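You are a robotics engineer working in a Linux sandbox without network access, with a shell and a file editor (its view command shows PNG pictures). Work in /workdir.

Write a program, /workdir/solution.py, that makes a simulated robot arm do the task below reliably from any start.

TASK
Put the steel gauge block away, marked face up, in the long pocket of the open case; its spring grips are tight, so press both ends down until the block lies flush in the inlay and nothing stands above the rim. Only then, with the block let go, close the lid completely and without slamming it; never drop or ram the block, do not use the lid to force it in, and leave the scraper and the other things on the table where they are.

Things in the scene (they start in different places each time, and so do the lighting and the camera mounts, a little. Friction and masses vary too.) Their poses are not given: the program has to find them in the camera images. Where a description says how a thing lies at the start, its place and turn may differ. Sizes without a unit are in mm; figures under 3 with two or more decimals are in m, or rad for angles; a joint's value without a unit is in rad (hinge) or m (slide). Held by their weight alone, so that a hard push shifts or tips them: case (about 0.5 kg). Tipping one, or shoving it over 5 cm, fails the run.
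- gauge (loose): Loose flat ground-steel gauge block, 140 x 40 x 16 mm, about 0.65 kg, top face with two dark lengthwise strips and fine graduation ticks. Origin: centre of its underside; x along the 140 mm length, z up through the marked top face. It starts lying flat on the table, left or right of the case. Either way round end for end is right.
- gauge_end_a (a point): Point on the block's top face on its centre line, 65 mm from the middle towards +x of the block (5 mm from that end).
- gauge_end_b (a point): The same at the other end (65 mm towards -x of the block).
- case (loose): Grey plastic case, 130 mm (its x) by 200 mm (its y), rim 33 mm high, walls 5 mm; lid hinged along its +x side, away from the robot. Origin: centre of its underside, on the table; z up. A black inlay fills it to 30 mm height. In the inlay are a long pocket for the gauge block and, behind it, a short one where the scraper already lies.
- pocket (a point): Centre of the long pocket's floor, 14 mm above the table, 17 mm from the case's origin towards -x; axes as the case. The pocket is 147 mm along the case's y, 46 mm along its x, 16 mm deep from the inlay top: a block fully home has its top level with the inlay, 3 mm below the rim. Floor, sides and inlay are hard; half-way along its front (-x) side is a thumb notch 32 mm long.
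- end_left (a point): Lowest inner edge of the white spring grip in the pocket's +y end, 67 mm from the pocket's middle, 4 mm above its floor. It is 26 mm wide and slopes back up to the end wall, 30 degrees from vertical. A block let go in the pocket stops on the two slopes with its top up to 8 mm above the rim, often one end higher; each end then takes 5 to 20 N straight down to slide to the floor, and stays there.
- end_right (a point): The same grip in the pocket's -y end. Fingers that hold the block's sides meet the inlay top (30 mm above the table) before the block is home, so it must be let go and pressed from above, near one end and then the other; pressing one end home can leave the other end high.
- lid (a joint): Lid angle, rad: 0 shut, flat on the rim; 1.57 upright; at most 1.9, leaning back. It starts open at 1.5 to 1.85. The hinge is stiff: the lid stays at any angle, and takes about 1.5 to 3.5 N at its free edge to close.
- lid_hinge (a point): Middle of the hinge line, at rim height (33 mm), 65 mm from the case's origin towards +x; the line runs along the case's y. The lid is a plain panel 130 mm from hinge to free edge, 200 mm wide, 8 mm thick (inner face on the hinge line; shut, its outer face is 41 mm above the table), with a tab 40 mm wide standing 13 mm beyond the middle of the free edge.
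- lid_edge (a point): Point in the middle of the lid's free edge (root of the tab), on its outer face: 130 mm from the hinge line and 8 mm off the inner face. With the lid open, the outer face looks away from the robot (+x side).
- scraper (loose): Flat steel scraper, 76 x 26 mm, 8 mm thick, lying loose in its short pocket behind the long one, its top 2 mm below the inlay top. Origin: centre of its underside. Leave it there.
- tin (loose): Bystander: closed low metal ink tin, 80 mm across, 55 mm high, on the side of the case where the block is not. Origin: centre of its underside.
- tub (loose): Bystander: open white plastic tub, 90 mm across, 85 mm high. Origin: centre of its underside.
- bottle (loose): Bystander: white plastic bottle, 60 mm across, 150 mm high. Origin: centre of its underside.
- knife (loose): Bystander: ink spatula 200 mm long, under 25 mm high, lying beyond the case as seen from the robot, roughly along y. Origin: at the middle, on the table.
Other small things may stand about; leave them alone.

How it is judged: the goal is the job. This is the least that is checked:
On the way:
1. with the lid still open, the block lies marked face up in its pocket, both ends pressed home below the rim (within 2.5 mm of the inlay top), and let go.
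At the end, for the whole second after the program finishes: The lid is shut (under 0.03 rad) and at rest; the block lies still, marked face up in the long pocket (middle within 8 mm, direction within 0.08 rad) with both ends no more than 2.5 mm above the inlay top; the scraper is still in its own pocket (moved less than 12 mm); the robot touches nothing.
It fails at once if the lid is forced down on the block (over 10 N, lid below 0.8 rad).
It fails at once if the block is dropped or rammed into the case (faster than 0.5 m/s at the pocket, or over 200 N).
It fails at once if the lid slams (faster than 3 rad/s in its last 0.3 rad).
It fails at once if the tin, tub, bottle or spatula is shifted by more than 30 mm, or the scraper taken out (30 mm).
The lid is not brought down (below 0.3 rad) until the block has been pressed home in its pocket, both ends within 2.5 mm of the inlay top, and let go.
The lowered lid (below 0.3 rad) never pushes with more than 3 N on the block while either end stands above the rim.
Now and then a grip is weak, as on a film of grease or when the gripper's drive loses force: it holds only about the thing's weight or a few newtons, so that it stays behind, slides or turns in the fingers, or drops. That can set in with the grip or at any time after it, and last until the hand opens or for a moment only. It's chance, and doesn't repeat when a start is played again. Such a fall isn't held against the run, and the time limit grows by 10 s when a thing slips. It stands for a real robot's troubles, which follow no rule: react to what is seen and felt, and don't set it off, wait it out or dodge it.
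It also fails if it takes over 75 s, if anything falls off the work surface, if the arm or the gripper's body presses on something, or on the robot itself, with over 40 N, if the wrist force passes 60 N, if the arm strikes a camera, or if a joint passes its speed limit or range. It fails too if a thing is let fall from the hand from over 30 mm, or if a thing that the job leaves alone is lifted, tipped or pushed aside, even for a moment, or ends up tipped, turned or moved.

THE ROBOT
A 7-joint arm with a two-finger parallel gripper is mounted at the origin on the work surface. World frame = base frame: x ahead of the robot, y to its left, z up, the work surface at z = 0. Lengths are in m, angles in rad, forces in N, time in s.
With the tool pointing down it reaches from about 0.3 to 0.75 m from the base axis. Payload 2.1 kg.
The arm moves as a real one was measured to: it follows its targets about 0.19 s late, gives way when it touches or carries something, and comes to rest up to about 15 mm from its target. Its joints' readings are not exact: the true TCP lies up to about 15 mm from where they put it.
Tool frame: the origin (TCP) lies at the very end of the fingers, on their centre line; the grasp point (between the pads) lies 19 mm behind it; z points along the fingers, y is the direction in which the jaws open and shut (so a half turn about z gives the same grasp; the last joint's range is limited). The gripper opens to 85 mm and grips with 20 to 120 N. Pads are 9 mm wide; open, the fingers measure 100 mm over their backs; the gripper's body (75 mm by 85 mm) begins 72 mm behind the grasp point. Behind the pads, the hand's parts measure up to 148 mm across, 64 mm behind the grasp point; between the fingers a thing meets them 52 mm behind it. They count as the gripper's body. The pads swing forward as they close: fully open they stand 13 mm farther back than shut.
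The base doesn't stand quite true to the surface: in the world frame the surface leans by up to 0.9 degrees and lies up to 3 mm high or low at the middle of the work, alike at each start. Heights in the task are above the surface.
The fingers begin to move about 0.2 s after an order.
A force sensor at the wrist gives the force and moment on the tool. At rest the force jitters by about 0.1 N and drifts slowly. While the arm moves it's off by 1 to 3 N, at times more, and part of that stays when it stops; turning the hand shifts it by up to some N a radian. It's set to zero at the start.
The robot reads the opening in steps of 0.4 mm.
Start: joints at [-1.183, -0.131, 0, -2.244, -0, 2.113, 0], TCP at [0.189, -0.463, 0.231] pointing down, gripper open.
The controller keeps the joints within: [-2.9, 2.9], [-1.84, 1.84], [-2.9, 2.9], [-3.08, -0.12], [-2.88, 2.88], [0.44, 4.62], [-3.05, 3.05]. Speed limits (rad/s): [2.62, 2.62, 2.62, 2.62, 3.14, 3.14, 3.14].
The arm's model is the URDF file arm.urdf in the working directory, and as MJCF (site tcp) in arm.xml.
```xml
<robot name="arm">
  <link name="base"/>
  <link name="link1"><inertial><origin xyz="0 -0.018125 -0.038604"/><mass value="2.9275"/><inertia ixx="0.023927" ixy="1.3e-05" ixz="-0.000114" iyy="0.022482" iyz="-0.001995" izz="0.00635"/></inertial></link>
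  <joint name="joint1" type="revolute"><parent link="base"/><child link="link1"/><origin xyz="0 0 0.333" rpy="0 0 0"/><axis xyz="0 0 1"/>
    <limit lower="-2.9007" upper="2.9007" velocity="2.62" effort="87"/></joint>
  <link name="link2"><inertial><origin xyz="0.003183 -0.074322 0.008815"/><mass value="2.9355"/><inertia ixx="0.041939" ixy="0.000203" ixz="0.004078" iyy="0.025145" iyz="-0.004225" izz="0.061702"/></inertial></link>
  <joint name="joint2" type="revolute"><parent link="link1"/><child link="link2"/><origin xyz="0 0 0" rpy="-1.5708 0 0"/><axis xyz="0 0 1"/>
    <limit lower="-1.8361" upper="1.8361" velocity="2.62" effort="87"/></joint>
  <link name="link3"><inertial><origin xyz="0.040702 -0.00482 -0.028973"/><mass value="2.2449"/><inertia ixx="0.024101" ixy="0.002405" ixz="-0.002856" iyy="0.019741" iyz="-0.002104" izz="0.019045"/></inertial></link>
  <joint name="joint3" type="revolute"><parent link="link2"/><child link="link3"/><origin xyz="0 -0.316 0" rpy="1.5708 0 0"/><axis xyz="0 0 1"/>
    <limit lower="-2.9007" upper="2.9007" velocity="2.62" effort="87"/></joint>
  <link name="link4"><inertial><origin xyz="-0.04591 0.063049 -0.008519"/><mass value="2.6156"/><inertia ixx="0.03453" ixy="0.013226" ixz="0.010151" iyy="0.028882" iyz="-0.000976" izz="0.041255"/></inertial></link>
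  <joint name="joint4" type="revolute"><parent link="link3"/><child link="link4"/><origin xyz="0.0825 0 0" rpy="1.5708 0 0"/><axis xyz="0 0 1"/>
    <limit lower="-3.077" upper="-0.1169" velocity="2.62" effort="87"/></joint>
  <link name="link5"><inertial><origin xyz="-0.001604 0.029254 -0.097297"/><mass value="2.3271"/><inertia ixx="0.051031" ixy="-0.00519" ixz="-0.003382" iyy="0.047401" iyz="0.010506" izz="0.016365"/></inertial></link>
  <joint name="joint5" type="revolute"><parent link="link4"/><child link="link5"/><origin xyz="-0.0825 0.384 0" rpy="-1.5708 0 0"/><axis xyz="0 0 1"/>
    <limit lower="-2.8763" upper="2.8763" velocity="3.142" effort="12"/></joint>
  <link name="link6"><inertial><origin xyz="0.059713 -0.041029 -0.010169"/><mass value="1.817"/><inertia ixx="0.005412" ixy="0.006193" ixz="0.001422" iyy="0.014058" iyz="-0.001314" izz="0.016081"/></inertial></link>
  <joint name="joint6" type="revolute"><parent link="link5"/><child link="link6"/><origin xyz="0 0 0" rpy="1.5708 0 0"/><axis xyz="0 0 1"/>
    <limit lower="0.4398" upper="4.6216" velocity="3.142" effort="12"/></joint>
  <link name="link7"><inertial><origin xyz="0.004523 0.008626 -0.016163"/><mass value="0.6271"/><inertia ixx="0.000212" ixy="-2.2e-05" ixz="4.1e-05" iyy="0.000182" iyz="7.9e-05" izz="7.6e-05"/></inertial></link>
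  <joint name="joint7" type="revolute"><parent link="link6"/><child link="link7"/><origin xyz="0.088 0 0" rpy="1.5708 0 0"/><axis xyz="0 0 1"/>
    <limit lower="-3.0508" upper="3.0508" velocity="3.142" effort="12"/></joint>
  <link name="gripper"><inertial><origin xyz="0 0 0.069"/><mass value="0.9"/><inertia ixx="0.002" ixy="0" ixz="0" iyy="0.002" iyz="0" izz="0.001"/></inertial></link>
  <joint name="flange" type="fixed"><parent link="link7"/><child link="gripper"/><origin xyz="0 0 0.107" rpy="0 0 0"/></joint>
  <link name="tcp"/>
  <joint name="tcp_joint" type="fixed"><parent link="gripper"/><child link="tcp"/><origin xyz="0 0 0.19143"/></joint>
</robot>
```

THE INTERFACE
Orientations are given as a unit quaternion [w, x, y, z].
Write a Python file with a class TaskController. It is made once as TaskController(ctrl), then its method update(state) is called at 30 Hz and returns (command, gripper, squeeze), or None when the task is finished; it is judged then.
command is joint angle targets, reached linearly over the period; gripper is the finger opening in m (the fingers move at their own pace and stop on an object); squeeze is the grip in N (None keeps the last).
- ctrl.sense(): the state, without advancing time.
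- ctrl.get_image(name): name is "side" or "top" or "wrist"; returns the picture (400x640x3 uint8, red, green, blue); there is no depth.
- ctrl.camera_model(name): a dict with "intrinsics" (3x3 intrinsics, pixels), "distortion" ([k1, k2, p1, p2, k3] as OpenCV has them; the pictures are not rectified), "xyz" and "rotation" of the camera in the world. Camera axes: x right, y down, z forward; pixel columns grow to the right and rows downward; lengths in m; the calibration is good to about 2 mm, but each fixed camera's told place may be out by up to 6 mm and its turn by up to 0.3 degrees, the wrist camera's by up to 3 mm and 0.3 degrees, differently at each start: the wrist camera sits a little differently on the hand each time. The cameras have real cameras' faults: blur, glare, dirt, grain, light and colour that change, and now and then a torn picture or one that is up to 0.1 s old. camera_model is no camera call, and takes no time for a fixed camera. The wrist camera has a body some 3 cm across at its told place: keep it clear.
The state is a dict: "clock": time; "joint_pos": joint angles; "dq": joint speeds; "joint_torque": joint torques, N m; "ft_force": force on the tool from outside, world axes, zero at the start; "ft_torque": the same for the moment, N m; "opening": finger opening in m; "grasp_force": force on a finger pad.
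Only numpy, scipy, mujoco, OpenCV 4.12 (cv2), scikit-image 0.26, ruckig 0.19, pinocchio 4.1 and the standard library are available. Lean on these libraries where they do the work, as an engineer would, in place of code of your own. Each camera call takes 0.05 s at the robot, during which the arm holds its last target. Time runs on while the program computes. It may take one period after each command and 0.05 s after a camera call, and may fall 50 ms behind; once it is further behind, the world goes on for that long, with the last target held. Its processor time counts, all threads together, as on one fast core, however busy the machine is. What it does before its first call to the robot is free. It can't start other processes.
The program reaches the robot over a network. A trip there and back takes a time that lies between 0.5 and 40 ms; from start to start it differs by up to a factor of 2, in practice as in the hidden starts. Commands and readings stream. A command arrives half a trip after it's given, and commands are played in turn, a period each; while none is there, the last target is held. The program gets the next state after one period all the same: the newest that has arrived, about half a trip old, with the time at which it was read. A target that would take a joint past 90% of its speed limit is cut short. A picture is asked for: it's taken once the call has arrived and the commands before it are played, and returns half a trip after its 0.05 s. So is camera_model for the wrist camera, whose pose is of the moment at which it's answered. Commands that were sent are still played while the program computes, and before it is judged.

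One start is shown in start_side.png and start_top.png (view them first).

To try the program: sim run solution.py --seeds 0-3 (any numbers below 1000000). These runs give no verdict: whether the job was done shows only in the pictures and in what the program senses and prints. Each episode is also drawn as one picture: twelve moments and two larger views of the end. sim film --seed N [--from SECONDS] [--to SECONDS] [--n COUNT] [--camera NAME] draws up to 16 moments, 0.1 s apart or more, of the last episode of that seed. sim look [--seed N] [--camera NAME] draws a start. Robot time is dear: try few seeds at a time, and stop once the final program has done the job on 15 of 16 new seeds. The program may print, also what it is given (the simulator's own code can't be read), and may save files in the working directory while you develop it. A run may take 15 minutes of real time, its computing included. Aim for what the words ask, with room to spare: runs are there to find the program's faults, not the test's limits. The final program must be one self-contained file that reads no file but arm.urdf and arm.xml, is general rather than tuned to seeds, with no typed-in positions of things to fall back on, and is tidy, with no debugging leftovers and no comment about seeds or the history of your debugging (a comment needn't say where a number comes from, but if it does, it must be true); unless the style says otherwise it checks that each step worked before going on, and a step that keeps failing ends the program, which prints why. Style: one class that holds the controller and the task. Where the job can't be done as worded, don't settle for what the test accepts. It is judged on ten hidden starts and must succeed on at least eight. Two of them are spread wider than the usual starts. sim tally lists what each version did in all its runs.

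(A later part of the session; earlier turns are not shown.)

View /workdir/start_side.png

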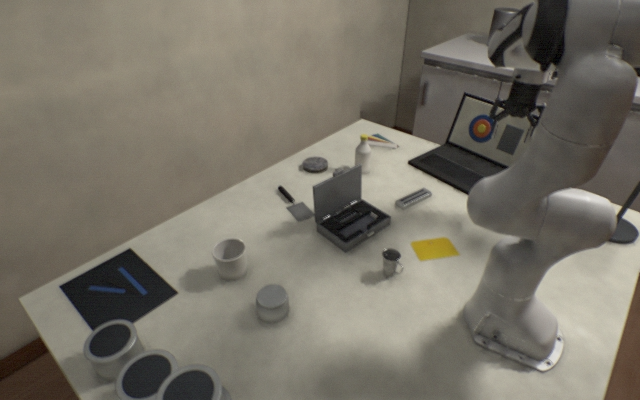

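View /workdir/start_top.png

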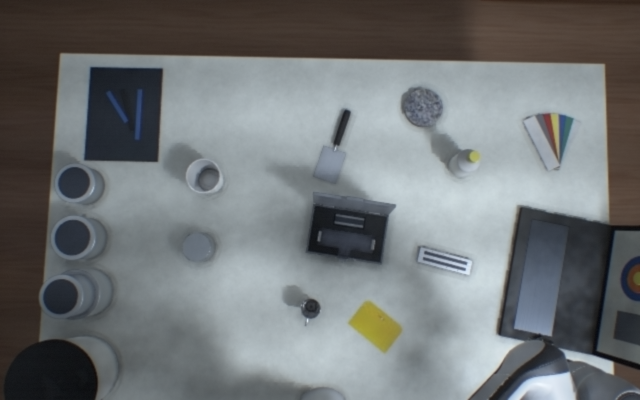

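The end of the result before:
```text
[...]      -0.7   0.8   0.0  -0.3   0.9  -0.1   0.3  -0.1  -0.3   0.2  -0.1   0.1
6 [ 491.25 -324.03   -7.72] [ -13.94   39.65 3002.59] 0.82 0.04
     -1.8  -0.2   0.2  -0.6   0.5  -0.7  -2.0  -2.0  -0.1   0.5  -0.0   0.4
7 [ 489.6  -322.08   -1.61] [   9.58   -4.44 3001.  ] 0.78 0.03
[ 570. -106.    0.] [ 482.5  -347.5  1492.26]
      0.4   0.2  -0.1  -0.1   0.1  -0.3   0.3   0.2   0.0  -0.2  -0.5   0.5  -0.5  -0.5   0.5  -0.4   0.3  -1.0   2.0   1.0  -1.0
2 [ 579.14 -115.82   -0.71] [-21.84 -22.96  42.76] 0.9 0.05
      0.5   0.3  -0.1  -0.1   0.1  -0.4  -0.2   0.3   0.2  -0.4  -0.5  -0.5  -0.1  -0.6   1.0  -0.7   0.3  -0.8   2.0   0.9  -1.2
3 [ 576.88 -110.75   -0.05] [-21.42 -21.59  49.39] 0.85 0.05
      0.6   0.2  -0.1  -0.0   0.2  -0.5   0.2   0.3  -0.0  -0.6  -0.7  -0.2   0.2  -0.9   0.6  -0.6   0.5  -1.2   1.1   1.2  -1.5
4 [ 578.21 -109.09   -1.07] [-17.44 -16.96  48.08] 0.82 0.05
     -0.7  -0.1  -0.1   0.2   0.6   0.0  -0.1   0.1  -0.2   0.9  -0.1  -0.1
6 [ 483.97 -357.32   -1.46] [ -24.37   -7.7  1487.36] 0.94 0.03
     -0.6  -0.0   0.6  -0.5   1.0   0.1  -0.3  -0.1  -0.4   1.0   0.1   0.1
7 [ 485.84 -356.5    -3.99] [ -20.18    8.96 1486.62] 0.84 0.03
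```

```bash
cd /workdir; cat > solution.py <<'E'
"""Put the gauge block into its case, press it home and shut the lid.

The overhead camera finds the case and the block roughly. The wrist camera then fits their
edges close to where the hand will work, which cancels most of the arm's reading error, and
heights are settled by touch. The task is a generator that yields once per control period.

A hand pose is [x, y, z, yaw, tilt about world x, tilt about world y]; a frame is a 4x4 matrix.
"""
from collections import deque

import cv2
import mujoco
import numpy as np
from scipy.interpolate import PchipInterpolator
from scipy.ndimage import gaussian_filter1d
from scipy.spatial.transform import Rotation

DT = 1 / 30

# The arm's own servo: joint and flange springs, dampers, friction and a constant torque error.
JOINT_STIFFNESS = np.array([40, 30, 50, 25, 35, 25, 10.0])
JOINT_DAMPING = np.array([6, 7.4, 5, 5.3, 3, 2.1, 1.3])
FLANGE_STIFFNESS = np.repeat([400.0, 15.0], 3)
FLANGE_DAMPING = np.repeat([37.0, 2.0], 3)
FRICTION = np.array([0.8, 1.15, 0.6, 0.8, 0.8, 0.8, 0.36])
TORQUE_BIAS = np.array([-0.15, 0, -0.3, -0.6, 0, -0.08, 0.06])
DELAY_PERIODS = 3
SPEED_LIMIT = np.array([2.62, 2.62, 2.62, 2.62, 3.14, 3.14, 3.14])
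MOVING_JOINTS = [0, 1, 3, 4, 5, 6]

# The things, in their own frames.
BLOCK_HEIGHT, BLOCK_WEIGHT = 0.016, 6.4
POCKET_X, INLAY_Z, RESTING_Z = -0.017, 0.030, 0.023  # resting: underside, on the grips' slopes
HINGE_X, HINGE_Z, LID_TOP_Z = 0.065, 0.033, 0.041

# How the job is done.
TRAVEL_Z, LOOK_Z = 0.22, 0.12
CARRY_Z, ENTRY_Z = 0.060, 0.042  # underside of the block
OPEN_WIDE, OPEN_GRASP, OPEN_RELEASE = 0.085, 0.060, 0.054
GRIP_DEPTH, SQUEEZE = 0.008, 100.0
PRESS_Y, PRESS_FORCE = 0.056, 30.0

# Shaded rectangles for the rough search, painted in order: x0, x1, y0, y1 (mm), brightness.
CASE_PATTERN = [(-80, 60, -115, 115, 1), (-65, 60, -100, 100, 0.4), (-60, 60, -95, 95, 0),
                (-40, 6, -73.5, 73.5, 0.4), (-56, -40, -16, 16, 0.4), (20, 46, -38, 38, 0.35)]
BLOCK_PATTERN = [(-70, 70, -20, 20, 1), (-58, 58, 4, 12, 0), (-58, 58, -12, -4, 0)]

# Edges for the fine fit: x0, y0, x1, y1, z (mm), sense, weight. The sense is +1 if the edge's
# +x or +y side is the brighter one, -1 if it is the darker one and 0 if that depends on the light.
RIM_EDGES = [(-64.7, -96, -64.7, -22, 33, 0, 0.6), (-64.7, 22, -64.7, 96, 33, 0, 0.6),
             (-60.2, -92, -60.2, -20, 32, -1, 1), (-60.2, 20, -60.2, 92, 32, -1, 1),
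             (60.2, -92, 60.2, 92, 32, 1, 0.6),
             (-60, 99.8, 55, 99.8, 33, 0, 0.8), (-60, -99.8, 55, -99.8, 33, 0, 0.8),
             (-57, 95.2, 55, 95.2, 33, 1, 1), (-57, -95.2, 55, -95.2, 33, -1, 1),
             (17.8, -36, 17.8, 36, 30, -1, 0.5), (49, -36, 49, 36, 30, 1, 0.3),
             (22, 41, 44, 41, 30, 1, 0.5), (22, -41, 44, -41, 30, -1, 0.5)]
GRIP_EDGES = [(-28, 66.7, -6, 66.7, 18, 1, 1), (-28, -66.7, -6, -66.7, 18, -1, 1),
              (-28, 73.5, -6, 73.5, 29.3, -1, 1), (-28, -73.5, -6, -73.5, 29.3, 1, 1),
              (-30.2, 69, -30.2, 72, 24, 1, 1), (-3.8, 69, -3.8, 72, 24, -1, 1),
              (-30.2, -72, -30.2, -69, 24, 1, 1), (-3.8, -72, -3.8, -69, 24, -1, 1)]
BLOCK_EDGES = [edge for s in (1, -1) for edge in (
    (-66, 19.8 * s, 66, 19.8 * s, 16, 0, 0.25), (69.8 * s, -17, 69.8 * s, 17, 16, 0, 0.4),
    (-55, 12 * s, 55, 12 * s, 16, s, 1), (-55, 4 * s, 55, 4 * s, 16, -s, 1),
    (58 * s, 6, 58 * s, 10, 16, s, 2), (58 * s, -10, 58 * s, -6, 16, s, 2))]
MIN_FIT = 0.55  # share of the visible edge points that must lie on an edge in the picture

# Search ranges of the fine fit: x, y, z, yaw.
WIDE, NARROW = (0.027, 0.027, 0.018, 0.075), (0.008, 0.008, 0.009, 0.03)

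# The part of the work surface that is searched: x0, x1, y0, y1.
WORK_AREA = (0.2, 0.85, -0.6, 0.6)
MAP_CELL = 0.004


class TaskController:
    def __init__(self, ctrl):
        self.model = mujoco.MjModel.from_xml_path("arm.xml")
        self.data = mujoco.MjData(self.model)
        self.case_bank = self.template_bank(CASE_PATTERN, np.linspace(-0.72, 0.72, 25), 0.004)
        self.block_bank = self.template_bank(BLOCK_PATTERN, np.arange(48) * np.pi / 48, 0.0025)
        self.case_edges = self.edge_points(RIM_EDGES + GRIP_EDGES)
        self.rim_edges = self.edge_points(RIM_EDGES)
        self.block_edges = self.edge_points(BLOCK_EDGES)

        self.ctrl = ctrl
        self.state = ctrl.sense()
        self.q = np.array(self.state["joint_pos"])
        tool = self.tool()
        self.cameras = {name: ctrl.camera_model(name) for name in ("top", "wrist")}
        self.mount = np.linalg.inv(tool) @ self.camera_frame("wrist")
        self.home = np.r_[tool[:3, 3], self.yaw_of(tool), 0, 0]

        self.pose = self.home.copy()
        self.references = deque([self.q] * (DELAY_PERIODS + 1), maxlen=DELAY_PERIODS + 1)
        self.integral = np.zeros(7)
        self.opening = OPEN_WIDE
        self.payload = 0.0  # weight that the arm is told to carry
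        self.push = 0.0     # downward force, applied in place of holding the height

        self.case = None          # frame of the case, as the arm's readings place it
        self.held = None          # frame of the held block in the tool frame
        self.level = np.zeros(2)  # hand tilt that is square to the case
        self.z_offset = 0.0       # height by touch minus height by wrist camera
        self.clutter = None
        self.script = self.task()

    def update(self, state):
        self.state = state
        try:
            next(self.script)
        except StopIteration:
            return None
        except RuntimeError as reason:
            print(f"Stopped at {state['clock']:.1f} s: {reason}")
            return None
        return self.servo(), self.opening, SQUEEZE

    # ------------------------------------------------------------------ the task

    def task(self):
        case, block = self.survey()
        _, _, place_yaw = self.plan_transfer(block, case)
        yield from self.measure_case(case, place_yaw)
        block[:2, 3] += self.case[:2, 3] - case[:2, 3]
        block = yield from self.bring_block(block, place_yaw)
        block_top = yield from self.press_home(block)
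        yield from self.shut_lid(block_top)
        print(f"Done at {self.state['clock']:.1f} s: block pressed home, lid shut.")

    def survey(self):
        """Rough frames of the case and the block from the overhead camera."""
        for _ in range(3):
            view = self.view("top", count=3)
            case_score, case = self.search(view, self.case_bank, WORK_AREA, INLAY_Z, 0)
            block_score, block = self.search(view, self.block_bank, WORK_AREA, BLOCK_HEIGHT, 0)
            if case_score > 0.45 and block_score > 0.5:
                self.clutter = self.clutter_map(view, case, block)
                return case, block
        raise RuntimeError("the overhead camera does not show both the case and the block")

    def measure_case(self, guess, yaw):
        """Measure the case from above its pocket, with the hand turned as it will be there."""
        for shift in (0.0, -0.03, 0.02):
            spot = self.apply(guess, [POCKET_X - 0.01, shift, 0])
            yield from self.travel([*spot[:2], LOOK_Z, yaw, 0, 0])
            self.case = yield from self.locate([guess], self.case_edges, WIDE)
            if self.case is not None:
                self.level = self.tilt_of(self.case)
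                return
        raise RuntimeError("the wrist camera cannot make out the case")

    def bring_block(self, guess, place_yaw):
        """Pick and place the block until it is seen lying in the pocket; returns its frame."""
        for _ in range(8):
            block = yield from self.measure_block(guess, place_yaw)
            if block is None:
                guess = yield from self.find_block()
                continue
            if self.lies_in_pocket(block):
                return block
            placed = False
            if (yield from self.pick(block)) and (yield from self.carry(place_yaw)):
                placed = yield from self.insert()
            if placed:
                guess = self.case @ self.frame([POCKET_X, 0, RESTING_Z], np.pi / 2)
            else:
                print(f"The block is not in the hand at {self.state['clock']:.1f} s; looking for it.")
                guess = yield from self.find_block()
        raise RuntimeError("could not get the block into its pocket")

    def measure_block(self, guess, place_yaw):
        """Hover over the block, turned for grasping it, and measure it (and the case under it)."""
        self.opening = OPEN_GRASP
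        on_case = self.over_case(guess[:3, 3])
        if on_case:
            yaw = self.nearest_yaw(self.yaw_of(guess), place_yaw)
        else:
            yaw, _, _ = self.plan_transfer(guess, self.case, place_yaw)
        yield from self.travel([*guess[:2, 3], LOOK_Z, yaw, *self.level])
        if on_case:
            case = yield from self.locate([self.case], self.rim_edges, WIDE)
            self.case = self.case if case is None else case
        return (yield from self.locate_block(guess, WIDE))

    def lies_in_pocket(self, block):
        ends = self.apply(np.linalg.inv(self.case) @ block, [[-0.07, 0, 0], [0.07, 0, 0]])
        middle = ends.mean(axis=0)
        return (np.abs(ends[:, 0] - POCKET_X).max() < 0.0042 and abs(middle[1]) < 0.0045
                and middle[2] < INLAY_Z - 0.0015)

    def find_block(self):
        """Look for a lost block below the hand, and failing that from the overhead camera."""
        self.held, self.payload = None, 0.0
        yield from self.move(self.raised(0.19))
        self.opening = OPEN_WIDE
        yield from self.wait(0.8)
        view = self.view("wrist")
        x, y = self.pose[:2]
        area = (x - 0.2, x + 0.2, y - 0.2, y + 0.2)
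        for source in ("wrist", "top"):
            if source == "top":
                yield from self.travel(self.home)
                yield from self.settle()
                view, area = self.view("top", count=3), WORK_AREA
            score, block = max((self.search(view, self.block_bank, area, z + BLOCK_HEIGHT, z)
                                for z in (0, INLAY_Z)), key=lambda hit: hit[0])
            if score > 0.6:
                block[2, 3] = RESTING_Z + 0.005 if self.over_case(block[:3, 3]) else 0
                return block
        raise RuntimeError("the block is nowhere to be seen with its marked face up")

    def pick(self, block):
        """Grip the block's sides at its middle and lift it; True if it came along."""
        yield from self.move(self.grasp_pose(block, 0.022))
        closer = yield from self.locate_block(block, NARROW)
        block = block if closer is None else closer
        pose = self.grasp_pose(block, -GRIP_DEPTH)
        tip_rise = self.swing(OPEN_GRASP) - self.swing(0.04)
        flat_on_table = not self.over_case(block[:3, 3]) and self.is_level(block)
        depth = BLOCK_HEIGHT - GRIP_DEPTH + tip_rise + 0.008 if flat_on_table else 0.0
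        yield from self.move(self.grasp_pose(block, 0.006))
        floor = yield from self.touch(pose[2] - depth)
        if floor is not None:
            grip_z = floor + tip_rise + (BLOCK_HEIGHT - GRIP_DEPTH if flat_on_table else 0.0005)
            if grip_z > pose[2] + (0.009 if flat_on_table else 0.005):
                return False
            if flat_on_table:
                self.z_offset += grip_z - pose[2]
            pose[2] = grip_z
        yield from self.move(pose)
        yield from self.settle()
        self.opening = 0.02
        yield from self.wait(0.75)
        if not self.gripping():
            return False
        self.held = np.linalg.inv(self.tool()) @ block
        self.pick_pose = pose
        lift = self.raised(pose[2] + CARRY_Z + self.case[2, 3] - block[2, 3])
        yield from self.move(lift, speed=0.15, payload=BLOCK_WEIGHT)
        if (yield from self.measure_held()) and abs(self.held[2, 0]) < 0.08:
            return True
        yield from self.put_back()
        return False

    def grasp_pose(self, block, clearance):
        """Hand pose that has the fingertips, at the block's width, this far above its top."""
        spot = self.apply(block, [0, 0, BLOCK_HEIGHT + clearance - self.swing(0.04)])
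        spot[2] += self.z_offset
        tilt = self.level if self.is_level(block) else self.tilt_of(block)
        return np.r_[spot, self.nearest_yaw(self.yaw_of(block), self.pose[3]), tilt]

    def measure_held(self):
        """Measure how the block sits in the fingers; False if it is gone or barely held."""
        if not self.gripping():
            return False
        yield from self.settle()
        block = yield from self.locate_block(self.tool() @ self.held, NARROW, in_hand=True)
        if block is None or not self.gripping():
            return False
        self.held = np.linalg.inv(self.tool()) @ block
        return abs(self.held[2, 0]) < 0.3

    def put_back(self):
        """Set a badly held block down where it was picked up."""
        if self.gripping():
            yield from self.move(np.r_[self.pick_pose[:2], self.pose[2], self.pick_pose[3:]], 0.25)
            yield from self.touch(self.pick_pose[2], speed=0.05, force=20)
            yield from self.release()

    def carry(self, place_yaw):
        """Take the block low over the table to above the pocket; False if it was lost."""
        goal = self.placing_pose(CARRY_Z, place_yaw)
        path = self.plan_carry(self.pose, goal, self.case)[1]
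        return (yield from self.follow(path, speed=0.35, stop=lambda: not self.gripping()))

    def insert(self):
        """Line the held block up with the pocket, lower it onto the grips and let go."""
        for attempt in range(3):
            for _ in range(4):
                if not (yield from self.measure_held()):
                    yield from self.put_back()
                    return False
                case = yield from self.locate([self.case], self.rim_edges, NARROW)
                self.case = self.case if case is None else case
                entry = self.placing_pose(ENTRY_Z, self.pose[3])
                error = np.abs(entry - self.pose)
                if error[:2].max() < 0.002 and error[2] < 0.005 and error[3:].max() < 0.02:
                    break
                yield from self.move(entry, speed=0.1)
            yield from self.move(entry, speed=0.1)
            yield from self.settle()
            seat = self.placing_pose(RESTING_Z, self.pose[3])
            height = yield from self.touch(seat[2] - 0.006, speed=0.02, force=5)
            if height is None or height < seat[2] + 0.0045 or not self.gripping() or attempt == 2:
                break
            yield from self.move(entry, speed=0.1)
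        yield from self.release()
        return True

    def placing_pose(self, height, yaw):
        """Hand pose that has the held block squarely over the pocket, its underside at height."""
        tools = [self.case @ self.frame([POCKET_X, 0, height], turn) @ np.linalg.inv(self.held)
                 for turn in (np.pi / 2, -np.pi / 2)]
        tool = max(tools, key=lambda frame: np.cos(self.yaw_of(frame) - yaw))
        tilt = self.tilt_of(tool @ np.diag([1, -1, -1, 1]))
        upright = Rotation.from_rotvec([*-tilt, 0]).as_matrix() @ tool[:3, :3]
        return np.r_[tool[:3, 3], self.nearest_yaw(self.yaw_of(upright), yaw), tilt]

    def release(self):
        yield from self.move(self.pose, payload=0.0)
        self.opening, self.held = OPEN_RELEASE, None
        yield from self.wait(0.5)
        if self.state["opening"] < 0.046:
            yield from self.wait(1.0)
        if self.state["opening"] < 0.046:
            raise RuntimeError("the fingers do not open")

    def press_home(self, block):
        """Press the ends in turn until neither sinks any more; returns the height of the top."""
        self.opening = 0.0
        middle = (np.linalg.inv(self.case) @ block)[:3, 3]
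        heights = {1: np.inf, -1: np.inf}
        end = 1
        for _ in range(7):
            high = 0.012 if np.isinf(heights[end]) else 0.008
            spot = self.apply(self.case, [middle[0], end * PRESS_Y, INLAY_Z]) + [0, 0, self.z_offset]
            above = np.r_[spot[:2], spot[2] + high + 0.005, self.pose[3], self.level]
            yield from self.move(self.raised(max(above[2], self.pose[2])))
            yield from self.move(above)
            first = yield from self.touch(spot[2] - 0.008)
            if first is None:
                raise RuntimeError("the fingers did not meet the block")
            last = yield from self.press(PRESS_FORCE)
            checked = np.isfinite(heights[end])
            heights[end] = last - spot[2]
            if checked and first - last < 0.001 and max(heights.values()) < 0.002:
                return self.z_offset + np.mean(list(heights.values()))
            end = -end
        raise RuntimeError("the block does not stay down in its pocket")

    def shut_lid(self, z_offset):
        """Reach behind the lid, sweep it down about its hinge and feel that it lies on the rim."""
        yaw = self.pose[3]

        def sweep_pose(angle, radius, lean):
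            spot = [HINGE_X - radius * np.cos(angle), 0, HINGE_Z + radius * np.sin(angle) + z_offset]
            return np.r_[self.apply(self.case, spot), yaw, self.level - lean * self.case[:2, 1]]

        # The fingertip works towards the hinge, so that its friction holds the light case down.
        # Columns: angle about the hinge, distance from it, lean of the hand towards the robot.
        stations = np.array([(2.2, 0.144, 0.35), (1.8, 0.127, 0.35), (1.3, 0.120, 0.3),
                             (0.7, 0.113, 0.1), (0.19, 0.108, 0.0)])
        curve = PchipInterpolator((stations[0, 0] - stations[:, 0]) / np.ptp(stations[:, 0]), stations)
        shut_z = self.apply(self.case, [HINGE_X - 0.106, 0, LID_TOP_Z + z_offset])[2]
        for _ in range(3):
            yield from self.travel(sweep_pose(*stations[0]))
            yield from self.follow(lambda s: sweep_pose(*curve(s)), speed=0.13)
            if (yield from self.touch(shut_z - 0.006, speed=0.02, force=8)) is not None:
                gap = (yield from self.press(12.0)) - shut_z
                if abs(gap) < 0.002:
                    yield from self.move(self.raised(LOOK_Z))
                    yield from self.settle()
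                    return
        raise RuntimeError("the lid does not lie shut on the rim")

    # ------------------------------------------------------------------ planning

    def plan_transfer(self, block, case, place_yaw=None):
        """The best (grasp yaw, cost, place yaw) among the half turns of the hand at both ends."""
        pocket = self.apply(case, [POCKET_X, 0, 0])
        place_yaws = [place_yaw] if place_yaw is not None else [
            self.yaw_of(case) + turn for turn in (-np.pi / 2, np.pi / 2)]
        bearing = np.arctan2(block[1, 3], block[0, 3])
        options = []
        for grasp in self.nearest_yaw(self.yaw_of(block), bearing) + np.array([0, -np.pi, np.pi]):
            if abs(grasp - bearing) > 2.6:
                continue
            camera = self.apply(self.frame(block[:3, 3], grasp), [[-0.085, 0.015, 0], [-0.105, 0.015, 0]])
            crowding = self.clutter_at(camera).mean() + 0.5 * self.lid_cost(case, camera).max()
            for place in place_yaws:
                cost = self.plan_carry(np.r_[block[:3, 3], grasp, 0, 0], np.r_[pocket, place, 0, 0], case)[0]
                options.append((grasp, cost + crowding + 0.05 * abs(place - grasp), place))
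        return min(options, key=lambda option: option[1])

    def plan_carry(self, start, goal, case):
        """The cheapest (cost, path) of a family of curves, judged by what block and hand sweep."""
        offsets = np.linspace(-0.16, 0.16, 9)
        bend_x, bend_y, pace = (a.reshape(-1, 1) for a in np.meshgrid(offsets, offsets, (-1, 0, 1)))

        def paths(s):
            poses = start + (goal - start) * (s + 0 * pace)[..., None]
            bow = s * (1 - s)
            poses[..., 0] += 2 * bow * bend_x
            poses[..., 1] += 2 * bow * bend_y
            poses[..., 3] += bow * pace * (goal[3] - start[3])
            return poses

        poses = paths(np.linspace(0, 1, 20))
        outline = np.array([0.07 + 0.02j, 0.07 - 0.02j, -0.07 + 0.02j, -0.07 - 0.02j,
                            0.02 + 0.06j, 0.02 - 0.06j, -0.02 + 0.06j, -0.02 - 0.06j, 0])
        swept = poses[..., :1] + 1j * poses[..., 1:2] + np.exp(1j * poses[..., 3:4]) * outline
        points = np.stack([swept.real, swept.imag, 0 * swept.real], axis=-1)
        danger = (self.clutter_at(points) + self.lid_cost(case, points)).max(axis=2)
        steps = np.abs(np.diff(swept, axis=1)).max(axis=2)
        costs = (steps * (1 + 20 * danger[:, 1:])).sum(axis=1) + 0.02 * np.abs(pace[:, 0])
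        best = costs.argmin()
        return costs[best], lambda s: paths(s)[best, 0]

    def lid_cost(self, case, points):
        """Grows from 0 as points come within 25 mm of where the open lid may stand."""
        local = self.apply(np.linalg.inv(case), points)
        dx, dy = np.abs(local[..., 0] - 0.09) - 0.032, np.abs(local[..., 1]) - 0.1
        distance = np.hypot(np.maximum(dx, 0), np.maximum(dy, 0)) + np.minimum(np.maximum(dx, dy), 0)
        return 5 * np.maximum(1 - distance / 0.025, 0) ** 2

    def clutter_map(self, view, case, block):
        """Closeness (0 to 1) to anything with an outline, other than the case and the block."""
        points = self.plane(WORK_AREA, MAP_CELL, 0.02)
        image = cv2.GaussianBlur(np.log(view["image"] + 6), (0, 0), 1.0)
        slope = np.hypot(*np.gradient(image))
        edges = self.sample(slope, self.project(view, points))
        edges = np.clip(edges / max(3 * np.median(edges), 0.015) - 1, 0, 1)
        for frame, centre, half in ((case, (0.02, 0), (0.11, 0.125)), (block, (0, 0), (0.087, 0.037))):
            local = self.apply(np.linalg.inv(frame), points)[..., :2]
            edges[(np.abs(local - centre) < half).all(axis=-1)] = 0
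        edges = cv2.dilate(edges, cv2.getStructuringElement(cv2.MORPH_ELLIPSE, (11, 11)))
        return cv2.GaussianBlur(edges, (0, 0), 2.5)

    def clutter_at(self, points):
        cells = np.rint((points[..., :2] - WORK_AREA[::2]) / MAP_CELL).astype(int)
        cells = np.clip(cells, 0, np.array(self.clutter.shape[::-1]) - 1)
        return self.clutter[cells[..., 1], cells[..., 0]]

    def over_case(self, point):
        x, y, _ = self.apply(np.linalg.inv(self.case), point)
        return abs(x) < 0.075 and abs(y) < 0.11

    def is_level(self, frame):
        return np.linalg.norm(self.tilt_of(frame) - self.level) < 0.06

    # ------------------------------------------------------------------ motion

    def travel(self, goal):
        """Go to a pose, over the top of everything unless it is close by."""
        goal = np.array(goal, float)
        if np.linalg.norm(goal[:2] - self.pose[:2]) < 0.04 and abs(goal[3] - self.pose[3]) < 0.2:
            if goal[2] > self.pose[2] + 0.02:
                yield from self.move(self.raised(goal[2]))
        else:
            if self.pose[2] < TRAVEL_Z:
                yield from self.move(self.raised(TRAVEL_Z))
            yield from self.move(np.r_[goal[:2], max(goal[2], TRAVEL_Z), goal[3:]], speed=0.6)
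        yield from self.move(goal)

    def raised(self, z):
        return np.r_[self.pose[:2], z, self.pose[3:]]

    def move(self, goal, speed=0.4, payload=None):
        start, goal = self.pose.copy(), np.array(goal, float)
        if payload is not None or np.abs(goal - start).max() > 1e-4:
            yield from self.follow(lambda s: start + (goal - start) * s, speed, payload=payload)

    def follow(self, path, speed, stop=None, payload=None):
        """Run along path(0..1) with a minimum-jerk profile; False if stop() cut it short."""
        poses = np.array([path(s) for s in np.linspace(0, 1, 9)])
        joints = [self.q]
        for pose in poses[1:]:
            joints.append(self.inverse(pose, joints[-1], steps=3))
        length = np.linalg.norm(np.diff(poses[:, :3], axis=0), axis=1).sum()
        joint_time = 8 * (np.abs(np.diff(joints, axis=0)) / SPEED_LIMIT).max()
        duration = max(1.875 * length / speed, 1.875 * joint_time / 0.65, np.sqrt(length / 0.25),
                       np.sqrt(2.5 * joint_time), 0.3)
        rest_force, old_payload = self.force(), self.payload
        t, rate, stopping = 0.0, 1.0, False
        while t < 1 and rate > 0:
            stopping = stopping or (stop is not None and stop())
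            rate -= DT / 0.25 * stopping
            t = min(t + max(rate, 0) * DT / duration, 1)
            self.pose = path(t ** 3 * (10 - 15 * t + 6 * t * t))
            if payload is not None:
                self.payload = old_payload + (payload - old_payload) * min(t * duration / 0.3, 1)
            if np.linalg.norm(self.force() - rest_force) > 38:
                raise RuntimeError("the hand ran into something")
            yield
        return not stopping

    def wait(self, seconds):
        for _ in range(round(seconds / DT)):
            yield

    def settle(self):
        """Wait, for a second at most, until the hand rests at its pose."""
        calm = 0
        for _ in range(30):
            error = self.pose_error(self.pose, self.tool())
            still = np.abs(self.state["dq"]).max() < 0.015
            near = np.linalg.norm(error[:3]) < 0.0012 and np.linalg.norm(error[3:]) < 0.008
            calm = calm + 1 if still and near else 0
            if calm == 3:
                return
            yield

    def touch(self, lowest, speed=0.025, force=3.0):
        """Go straight down until the hand feels something; returns the height there, or None."""
        yield from self.wait(0.15)
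        free = self.force()[2]
        velocity, overtime = 0.0, 0
        while overtime < 8:
            if self.force()[2] - free > force:
                self.hold_height()
                return self.pose[2]
            velocity = min(velocity + 0.2 * DT, speed)
            self.pose = self.raised(max(self.pose[2] - velocity * DT, lowest))
            overtime += self.pose[2] <= lowest
            yield
        return None

    def press(self, force):
        """Lean on what the fingers touch with this force; returns the height they end at."""
        ramp = np.linspace(3, force, round(force / 40 / DT))
        heights = []
        for self.push in np.r_[ramp, np.full(45, force)]:
            self.hold_height()
            heights.append(self.pose[2])
            if len(heights) >= len(ramp) + 8 and np.ptp(heights[-6:]) < 0.0002:
                break
            yield
        for self.push in np.linspace(force, 0, 7):
            self.hold_height()
            yield
        return heights[-1]

    def hold_height(self):
        """Take the present height as the one to hold, so that the servo does not fight a contact."""
        self.pose = self.raised(self.tool()[2, 3])
        self.q = self.inverse(self.pose, self.q)
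        self.references.extend([self.q] * len(self.references))

    def servo(self):
        """Joint targets that make the soft, sticky arm follow self.pose closely."""
        self.q = self.inverse(self.pose, self.q)
        past = self.references
        velocity = (self.q - past[-1]) / DT
        acceleration = (self.q - 2 * past[-1] + past[-2]) / DT ** 2
        past.append(self.q)
        error = past[0] - self.state["joint_pos"]

        model, data = self.model, self.data
        self.forward(self.q)
        mujoco.mj_comPos(model, data)
        mujoco.mj_makeM(model, data)
        flange, tip, inertial = np.zeros((6, 7)), np.zeros((3, 7)), np.zeros(7)
        mujoco.mj_jacBody(model, data, flange[:3], flange[3:], model.body("gripper").id)
        mujoco.mj_jacSite(model, data, tip, None, 0)
        mujoco.mj_mulM(model, data, inertial, np.clip(acceleration, -8, 8))
        stiffness = np.diag(JOINT_STIFFNESS) + flange.T @ (FLANGE_STIFFNESS[:, None] * flange)
        damping = np.diag(JOINT_DAMPING) + flange.T @ (FLANGE_DAMPING[:, None] * flange)

        if not self.push:
            self.integral += 2.0 * DT * stiffness @ np.clip(error, -0.01, 0.01)
            self.integral = np.clip(self.integral, -1.5 * FRICTION, 1.5 * FRICTION)
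        torque = (inertial + damping @ velocity + TORQUE_BIAS + self.integral
                  + 0.85 * FRICTION * np.tanh(velocity / 0.01 + error / 0.001)
                  + tip[2] * (self.payload - self.push))
        return self.q + np.linalg.solve(stiffness, torque) + 0.5 * np.clip(error, -0.05, 0.05)

    def force(self):
        return np.array(self.state["ft_force"])

    def gripping(self):
        return 0.036 < self.state["opening"] < 0.045

    # ------------------------------------------------------------------ kinematics

    def forward(self, q):
        self.data.qpos[:] = q
        mujoco.mj_kinematics(self.model, self.data)
        tool = np.eye(4)
        tool[:3, :3], tool[:3, 3] = self.data.site_xmat[0].reshape(3, 3), self.data.site_xpos[0]
        return tool

    def tool(self):
        return self.forward(self.state["joint_pos"])

    def inverse(self, pose, q, steps=2):
        """Damped Newton steps towards the pose; the third joint stays where it is."""
        q, jacobian = q.copy(), np.zeros((6, 7))
        for _ in range(steps):
            error = self.pose_error(pose, self.forward(q))
            mujoco.mj_comPos(self.model, self.data)
            mujoco.mj_jacSite(self.model, self.data, jacobian[:3], jacobian[3:], 0)
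            used = jacobian[:, MOVING_JOINTS]
            q[MOVING_JOINTS] += np.linalg.solve(used.T @ used + 1e-4 * np.eye(6), used.T @ error)
        return np.clip(q, self.model.jnt_range[:, 0] + 0.05, self.model.jnt_range[:, 1] - 0.05)

    def pose_error(self, pose, tool):
        wanted = self.frame(pose[:3], pose[3], pose[4:])[:3, :3] * [1, -1, -1]
        return np.r_[pose[:3] - tool[:3, 3], Rotation.from_matrix(wanted @ tool[:3, :3].T).as_rotvec()]

    @staticmethod
    def swing(opening):
        """How far the fingertips stand behind the TCP at this opening."""
        return 0.0567 - np.sqrt(0.057 ** 2 - (opening / 2 - 0.0059) ** 2)

    @staticmethod
    def frame(position, yaw=0.0, tilt=(0.0, 0.0)):
        frame = np.eye(4)
        frame[:3, :3] = cv2.Rodrigues(np.r_[tilt, 0.0])[0] @ cv2.Rodrigues(np.array([0.0, 0.0, yaw]))[0]
        frame[:3, 3] = position
        return frame

    @staticmethod
    def apply(frame, points):
        return np.asarray(points) @ frame[:3, :3].T + frame[:3, 3]

    @staticmethod
    def yaw_of(frame):
        return np.arctan2(frame[1, 0], frame[0, 0])

    @staticmethod
    def tilt_of(frame):
        """The rotation vector (x and y parts) that takes the vertical to the frame's z axis."""
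        x, y, z = frame[:3, 2]
        return np.array([-y, x]) / np.sinc(np.arccos(min(z, 1.0)) / np.pi)

    @staticmethod
    def nearest_yaw(yaw, reference):
        """The yaw, give or take half turns, that is closest to the reference."""
        return reference + (yaw - reference + np.pi / 2) % np.pi - np.pi / 2

    # ------------------------------------------------------------------ vision

    def camera_frame(self, name):
        camera = self.cameras[name]
        frame = self.frame(camera["xyz"])
        frame[:3, :3] = Rotation.from_quat(camera["rotation"], scalar_first=True).as_matrix()
        return frame

    def view(self, name, count=1):
        """A grey picture (the median of count), with the camera that took it."""
        images = [self.ctrl.get_image(name).mean(axis=2, dtype=np.float32) for _ in range(count)]
        self.state = self.ctrl.sense()
        frame = self.tool() @ self.mount if name == "wrist" else self.camera_frame(name)
        return dict(self.cameras[name], image=np.median(images, axis=0), to_camera=np.linalg.inv(frame))

    def project(self, view, points):
        local = self.apply(view["to_camera"], points)
        ray = local[..., :2] / np.maximum(local[..., 2:], 0.01)
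        r2 = np.minimum((ray ** 2).sum(axis=-1, keepdims=True), 2.0)
        k1, k2, _, _, k3 = view["distortion"]
        intrinsics = np.asarray(view["intrinsics"])
        return ray * (1 + r2 * (k1 + r2 * (k2 + r2 * k3))) * np.diag(intrinsics)[:2] + intrinsics[:2, 2]

    @staticmethod
    def sample(image, pixels, method=cv2.INTER_LINEAR):
        return cv2.remap(image, pixels.astype(np.float32), None, method, borderMode=cv2.BORDER_REPLICATE)

    @staticmethod
    def plane(area, cell, z):
        x, y = np.meshgrid(np.arange(area[0], area[1], cell), np.arange(area[2], area[3], cell))
        return np.dstack([x, y, np.full_like(x, z)])

    @staticmethod
    def template_bank(pattern, yaws, cell):
        """The pattern drawn at each yaw, as (cell, [(yaw, unit zero-mean template, mask)])."""
        half = int(np.hypot(*np.abs(pattern[0][:4:2])) / 1000 / cell) + 1
        axis = np.arange(-3 * half - 1, 3 * half + 2) * cell / 3 * 1000
        grid = axis[None, :] + 1j * axis[:, None]
        templates = []
        for yaw in yaws:
            local = grid * np.exp(-1j * yaw)
            layers = np.zeros(grid.shape + (2,), np.float32)
            for x0, x1, y0, y1, shade in pattern:
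                layers[(x0 <= local.real) & (local.real <= x1) & (y0 <= local.imag) & (local.imag <= y1)] = shade, 1
            shade, cover = cv2.split(cv2.resize(layers, (2 * half + 1,) * 2, interpolation=cv2.INTER_AREA))
            mask = cover > 0.99
            template = (shade - shade[mask].mean()) * mask
            templates.append((yaw, template / np.linalg.norm(template), mask.astype(np.float32)))
        return cell, templates

    def search(self, view, bank, area, pattern_z, origin_z):
        """Best (correlation, frame) of a pattern in the picture, laid flat at height pattern_z."""
        cell, templates = bank
        points = self.plane(area, cell, pattern_z)
        image = np.log(self.sample(view["image"], self.project(view, points)) + 4)
        image -= image.mean()
        hits = []
        for yaw, template, mask in templates:
            count = mask.sum()
            spread = cv2.filter2D(image ** 2, -1, mask) - cv2.filter2D(image, -1, mask) ** 2 / count
            scores = cv2.filter2D(image, -1, template) / np.sqrt(np.maximum(spread, 0) + count * 0.05 ** 2)
            _, score, _, (column, row) = cv2.minMaxLoc(scores)
            hits.append((score, *points[row, column, :2], yaw))
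        score, x, y, yaw = max(hits)
        return score, self.frame([x, y, origin_z], yaw)

    @staticmethod
    def edge_points(edges):
        """Points along the edges, one per row: position, normal, sense, weight."""
        rows = []
        for x0, y0, x1, y1, z, sense, weight in edges:
            normal = (1, 0, 0) if x0 == x1 else (0, 1, 0)
            count = max(3, int(np.hypot(x1 - x0, y1 - y0) / 4))
            rows += [(*point / 1000, *normal, sense, weight)
                     for point in np.linspace((x0, y0, z), (x1, y1, z), count)]
        return np.array(rows)

    def locate(self, guesses, edges, span):
        """Fit an edge model to a wrist picture, from the first guess that gives a clear fit."""
        yield from self.settle()
        for _ in range(2):
            view = self.view("wrist")
            for guess in guesses:
                quality, frame = self.fit(view, guess, edges, span)
                if quality > MIN_FIT:
                    return frame
            yield
        return None

    def locate_block(self, guess, span, in_hand=False):
        pitches = (0, 0.15, -0.15, 0.3, -0.3)
        top = self.frame([0, 0, BLOCK_HEIGHT - GRIP_DEPTH / 2])
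        guesses = [guess @ top @ self.frame([0, 0, 0], 0, (0, pitch)) @ np.linalg.inv(top) for pitch in pitches]
        return (yield from self.locate(guesses, self.block_edges, span))

    def visible(self, view, frame, edges):
        """The edge points that are in the wrist picture and not behind the hand or what it holds."""
        points = self.apply(frame, edges[:, :3])
        pixels = self.project(view, points)
        seen = ((pixels > 4) & (pixels < np.array(view["image"].shape[::-1]) - 5)).all(axis=1)
        eye = self.mount[:3, 3]
        rays = self.apply(self.mount @ view["to_camera"], points) - eye
        reach = (-0.008 - eye[0]) / np.maximum(rays[:, 0], 1e-6)
        _, y, z = (eye + rays * reach[:, None]).T
        opening = self.state["opening"]
        by_fingers = (z < 0.004 - self.swing(opening)) & (np.abs(y) > opening / 2 - 0.004)
        seen &= ~((reach < 1) & (by_fingers | (z < -0.065)))
        if self.held is not None and edges is not self.block_edges:
            x, y, _ = (eye + rays * ((self.held[2, 3] - BLOCK_HEIGHT - eye[2]) / rays[:, 2:])).T
            seen &= (np.abs(x - self.held[0, 3]) > 0.073) | (np.abs(y - self.held[1, 3]) > 0.023)
        return edges[seen]

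    def edge_profiles(self, view, frame, edges, reach):
        """Edge strength in half-pixel steps across each point, and the points' motion per pose step."""
        points, normals, sense = edges[:, :3], edges[:, 3:6], edges[:, 6:7]

        def shift(step):
            return (self.project(view, self.apply(frame, points + 1e-4 * step)) - pixels) / 1e-4

        pixels = self.project(view, self.apply(frame, points))
        along = shift(np.cross(normals, [0, 0, 1]))
        along /= np.linalg.norm(along, axis=1, keepdims=True)
        across = along[:, ::-1] * [1, -1]
        across *= np.sign((shift(normals) * across).sum(axis=1, keepdims=True))
        steps = np.arange(-reach - 0.5, reach + 0.6, 0.5)[:, None]
        line = pixels[:, None] + steps * across[:, None]
        grey = np.mean([self.sample(view["image"], line + side * along[:, None], cv2.INTER_CUBIC)
                        for side in (-1.5, 0, 1.5)], axis=0)
        slope = gaussian_filter1d(grey[:, 2:] - grey[:, :-2], 1.2, axis=1)
        slope /= gaussian_filter1d(grey[:, 1:-1], 12, axis=1) + 6
        motions = list(np.eye(3)) + [np.cross(axis, points) for axis in np.eye(3)]
        jacobian = np.stack([(shift(motion) * across).sum(axis=1) for motion in motions], axis=1)
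        return np.where(sense == 0, np.abs(slope), slope * sense), jacobian

    def fit(self, view, guess, all_edges, span, tilt_sigma=0.05):
        """Grid search, then robust least squares on the edge positions; returns (quality, frame)."""
        frame = guess
        for ranges, counts, blur in ((span, (19, 19, 7, 7) if span is WIDE else (9, 9, 7, 5), 3),
                                     ((0.004, 0.004, 0.006, 0.024), (9, 9, 7, 7), 1)):
            edges = self.visible(view, frame, all_edges)
            if len(edges) < 50:
                return 0.0, guess
            strength, jacobian = self.edge_profiles(view, frame, edges, 60)
            votes = gaussian_filter1d(np.tanh(np.maximum(strength, 0) / 0.08), blur, axis=1) * edges[:, 7:]
            grid = np.stack(np.meshgrid(*map(np.linspace, -np.array(ranges), ranges, counts)), -1).reshape(-1, 4)
            bins = grid.astype(np.float32) @ jacobian[:, [0, 1, 2, 5]].T.astype(np.float32) * 2 + 120.5
            bins = np.clip(bins.astype(np.int32), 0, 240) + np.arange(len(edges), dtype=np.int32) * 241
            best = grid[votes.astype(np.float32).take(bins).sum(axis=1).argmax()]
            frame = frame @ self.frame(best[:3], best[3])

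        edges = self.visible(view, frame, all_edges)
        if len(edges) < 50:
            return 0.0, guess
        prior = np.array([100, 100, 100, tilt_sigma ** -2, tilt_sigma ** -2, 100])
        rows = np.arange(len(edges))
        for reach in (3, 3, 2, 2):
            strength, jacobian = self.edge_profiles(view, frame, edges, reach)
            steps = np.arange(-reach, reach + 0.1, 0.5)
            peak = np.clip((strength * np.exp(-0.5 * (steps / reach) ** 2)).argmax(axis=1), 1, len(steps) - 2)
            left, top, right = (strength[rows, peak + side] for side in (-1, 0, 1))
            found = (top > 0.015) & (2 * top > left + right + 1e-4)
            offsets = steps[peak] + np.clip((right - left) / 4 / np.maximum(2 * top - left - right, 1e-4), -0.5, 0.5)
            trust = found * edges[:, 7] * np.tanh(np.maximum(top, 0) / 0.08)
            tilted = np.r_[0, 0, 0, self.tilt_of(np.linalg.inv(guess) @ frame), 0]
            step = np.zeros(6)
            for _ in range(6):
                weighted = jacobian.T * trust / (1 + ((offsets - jacobian @ step) / 0.6) ** 2)
                step = np.linalg.solve(weighted @ jacobian + np.diag(prior), weighted @ offsets - prior * tilted)
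            frame = frame @ self.frame(step[:3], step[5], step[3:5])
        return np.average(found & (np.abs(offsets - jacobian @ step) < 1), weights=edges[:, 7]), frame
E
cat > devtail.py <<'E'

import pickle, os, inspect
_Base = TaskController
np.set_printoptions(precision=1, suppress=True, linewidth=200)
class TaskController(_Base):
    def __init__(s, ctrl):
        s.log=[];s.fits=[];s.views=[];s.lines=[]
        super().__init__(ctrl)
    def say(s,*a):
        l='%.1f '%s.state['clock']+' '.join(map(str,a));s.lines.append(l)
    def where(s):
        g=s.script;n=[]
        while g is not None and hasattr(g,'gi_code'): n.append(g.gi_code.co_name);g=g.gi_yieldfrom
        return '/'.join(n[1:])
    def update(s,st):
        try: r=super().update(st)
        except Exception:
            import traceback;traceback.print_exc();s.say(traceback.format_exc());r=None
        if r is None:
            name='%d_%d'%(round(s.cameras['top']['xyz'][0]*1e4),round(s.cameras['top']['xyz'][1]*1e4))
            print('ID',name)
            pickle.dump(dict(log=s.log,fits=s.fits,views=s.views,lines=s.lines,clutter=s.clutter,mount=s.mount),open(f'data/r_{name}.pkl','wb'))
            open(f'data/r_{name}.txt','w').write('\n'.join(s.lines)+'\n')
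        else: s.log.append(dict(st,pose=s.pose.copy(),ref=s.references[0],q=s.q,cmd=r[0],where=s.where(),I=s.integral.copy(),push=s.push))
        return r
    def view(s,name,count=1):
        v=super().view(name,count);s.views.append(dict(v,image=v['image'].astype(np.float16),name=name,state=s.state));return v
    def search(s,*a):
        r=super().search(*a);s.say('search %.2f'%r[0],r[1][:3,3]*1e3,'%.3f'%s.yaw_of(r[1]));return r
    def fit(s,view,guess,edges,span,*a,**k):
        r=super().fit(view,guess,edges,span,*a,**k);kind='block' if edges is s.block_edges else 'rim' if edges is s.rim_edges else 'case'
        s.fits.append(dict(view=len(s.views)-1,guess=guess,kind=kind,span=span,q=r[0],frame=r[1],held=s.held,a=a,k=k))
        T=r[1];x=''
        if kind=='block' and s.case is not None and s.over_case(T[:3,3]):
            L=np.linalg.inv(s.case)@T;x+=' incase %s %.0f %s'%(L[:3,3]*1e3,1e3*s.nearest_yaw(s.yaw_of(L)-np.pi/2,0),s.tilt_of(L)*1e3)
        if kind=='block' and s.held is not None:
            L=np.diag([1,-1,-1,1])@np.linalg.inv(s.tool())@T;x+=' inhand %s %.0f %s'%(L[:3,3]*1e3,1e3*s.nearest_yaw(s.yaw_of(L),0),s.tilt_of(L)*1e3)
        s.say('fit',kind,'%.2f'%r[0],T[:3,3]*1e3,'%.0f'%(1e3*s.yaw_of(T)),s.tilt_of(T)*1e3,x);return r
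    def touch(s,lowest,*a,**k):
        r=yield from super().touch(lowest,*a,**k);s.say('touch',None if r is None else '%.1f'%(r*1e3),'lowest %.1f'%(lowest*1e3),'zoff %.1f'%(s.z_offset*1e3),s.force());return r
    def press(s,f):
        r=yield from super().press(f);L=s.apply(np.linalg.inv(s.case),s.tool()[:3,3])*1e3;s.say('press %.1f'%(r*1e3),'incase',L,'F',np.max([l['ft_force'][2] for l in s.log[-40:]]).round(1));return r
E
cat > go.sh <<'E'
cd /workdir; cat solution.py devtail.py > dev.py; sim run dev.py --seeds $1 > out.txt 2>&1; cat out.txt
if [ -n "$2" ]; then for i in $(grep -o 'ID .*' out.txt | cut -c4-); do echo "== $i"; cat data/r_$i.txt; done; fi
E
python -c "import mujoco;print(mujoco.__version__, hasattr(mujoco,'mj_makeM'))"; bash go.sh 1 v
```

```text
3.10.0 True
seed 1: ran (73.88 s, 4.46 s of it while the program computed)
  peaks (forces smoothed over 0.04 s; joint_speed as a share of its limit): {'wrist_N': 22.21, 'joint_speed': 0.64}
  printed:
    The block is not in the hand at 13.7 s; looking for it.
    The block is not in the hand at 21.9 s; looking for it.
    The block is not in the hand at 31.2 s; looking for it.
    The block is not in the hand at 39.4 s; looking for it.
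    The block is not in the hand at 49.3 s; looking for it.
    The block is not in the hand at 57.5 s; looking for it.
    The block is not in the hand at 66.8 s; looking for it.
    Stopped at 72.6 s: the hand ran into something
    ID 4178_19
seed 1 drawn, picture: /workdir/pics/film_6_1.png
1 run
== 4178_19
0.2 search 0.89 [544.  52.   0.] 0.240
0.2 search 0.87 [482.5 382.5   0. ] 0.393
4.6 fit case 0.92 [558.1  38.3   1.1] 268 [  0.5 -18.7] 
9.0 fit block 0.92 [500.2 369.    9.1] 389 [-19.   29.3] 
10.6 fit block 0.83 [497.6 369.9   8.8] 390 [-7.6 30.9] 
12.3 touch 0.9 lowest -4.3 zoff 0.0 [-4.8 -2.1 17.7]
15.4 search 0.87 [492.8 342.5   0. ] 0.327
15.4 search 0.79 [485.3 342.5  30. ] 0.327
17.3 fit block 0.92 [484.4 341.7   8.5] 356 [-18.2  38.9] 
18.8 fit block 0.74 [482.5 342.1   9. ] 357 [-17.5  11.9] 
20.5 touch 0.6 lowest -6.8 zoff -2.8 [-5.9 -2.6 17.3]
23.6 search 0.93 [485.1 294.7   0. ] 0.393
23.6 search 0.83 [477.6 297.2  30. ] 0.393
26.5 fit block 0.92 [477.4 293.9   7.3] 397 [-22.1  34.2] 
28.2 fit block 0.77 [474.7 295.    8.3] 397 [-30.3  10.6] 
29.8 touch -0.1 lowest -8.1 zoff -3.4 [-6.  -2.  14.7]
32.9 search 0.91 [469.7 267.7   0. ] 0.458
32.9 search 0.79 [462.2 267.7  30. ] 0.458
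34.8 fit block 0.94 [463.7 267.9   7.5] 439 [-8.8 41.3] 
36.4 fit block 0.76 [461.9 268.4   8.5] 440 [-6.6  7.9] 
38.0 touch -0.4 lowest -7.9 zoff -3.3 [-6.7 -2.6 13.5]
41.1 search 0.92 [469.5 218.5   0. ] 0.458
41.1 search 0.82 [462. 221.  30.] 0.458
44.0 fit block 0.93 [462.6 218.    6.4] 475 [-16.8  35.2] 
45.7 fit block 0.81 [459.7 219.4   6.8] 475 [-14.6  34.7] 
47.3 touch -0.9 lowest -10.2 zoff -3.9 [-5.9 -2.  10. ]
50.9 search 0.93 [469.9 217.    0. ] 0.458
50.9 search 0.83 [459.9 214.5  30. ] 0.458
53.0 fit block 0.95 [464.  217.    6.7] 472 [-16.7  40.2] 
54.6 fit block 0.82 [462.5 217.9   7.5] 474 [-17.2   4.9] 
56.2 touch -1.2 lowest -8.2 zoff -2.6 [-6.3 -1.5 22. ]
59.3 search 0.93 [475.1 163.    0. ] 0.524
59.3 search 0.80 [470.1 168.   30. ] 0.524
62.3 fit block 0.90 [470.4 163.4   6.2] 510 [-17.2  38.9] 
63.9 fit block 0.76 [469.  164.6   7.1] 511 [-17.2  12.1] 
65.6 touch -2.0 lowest -9.5 zoff -3.6 [-5.6  1.5 26. ]
68.6 search 0.91 [469.  129.7   0. ] 0.458
68.6 search 0.76 [466.5 132.2  30. ] 0.458
70.6 fit block 0.94 [466.2 130.6   5.9] 471 [-16.6  39. ] 
72.3 fit block 0.78 [464.6 132.    6.9] 473 [-13.9  18.5]
```

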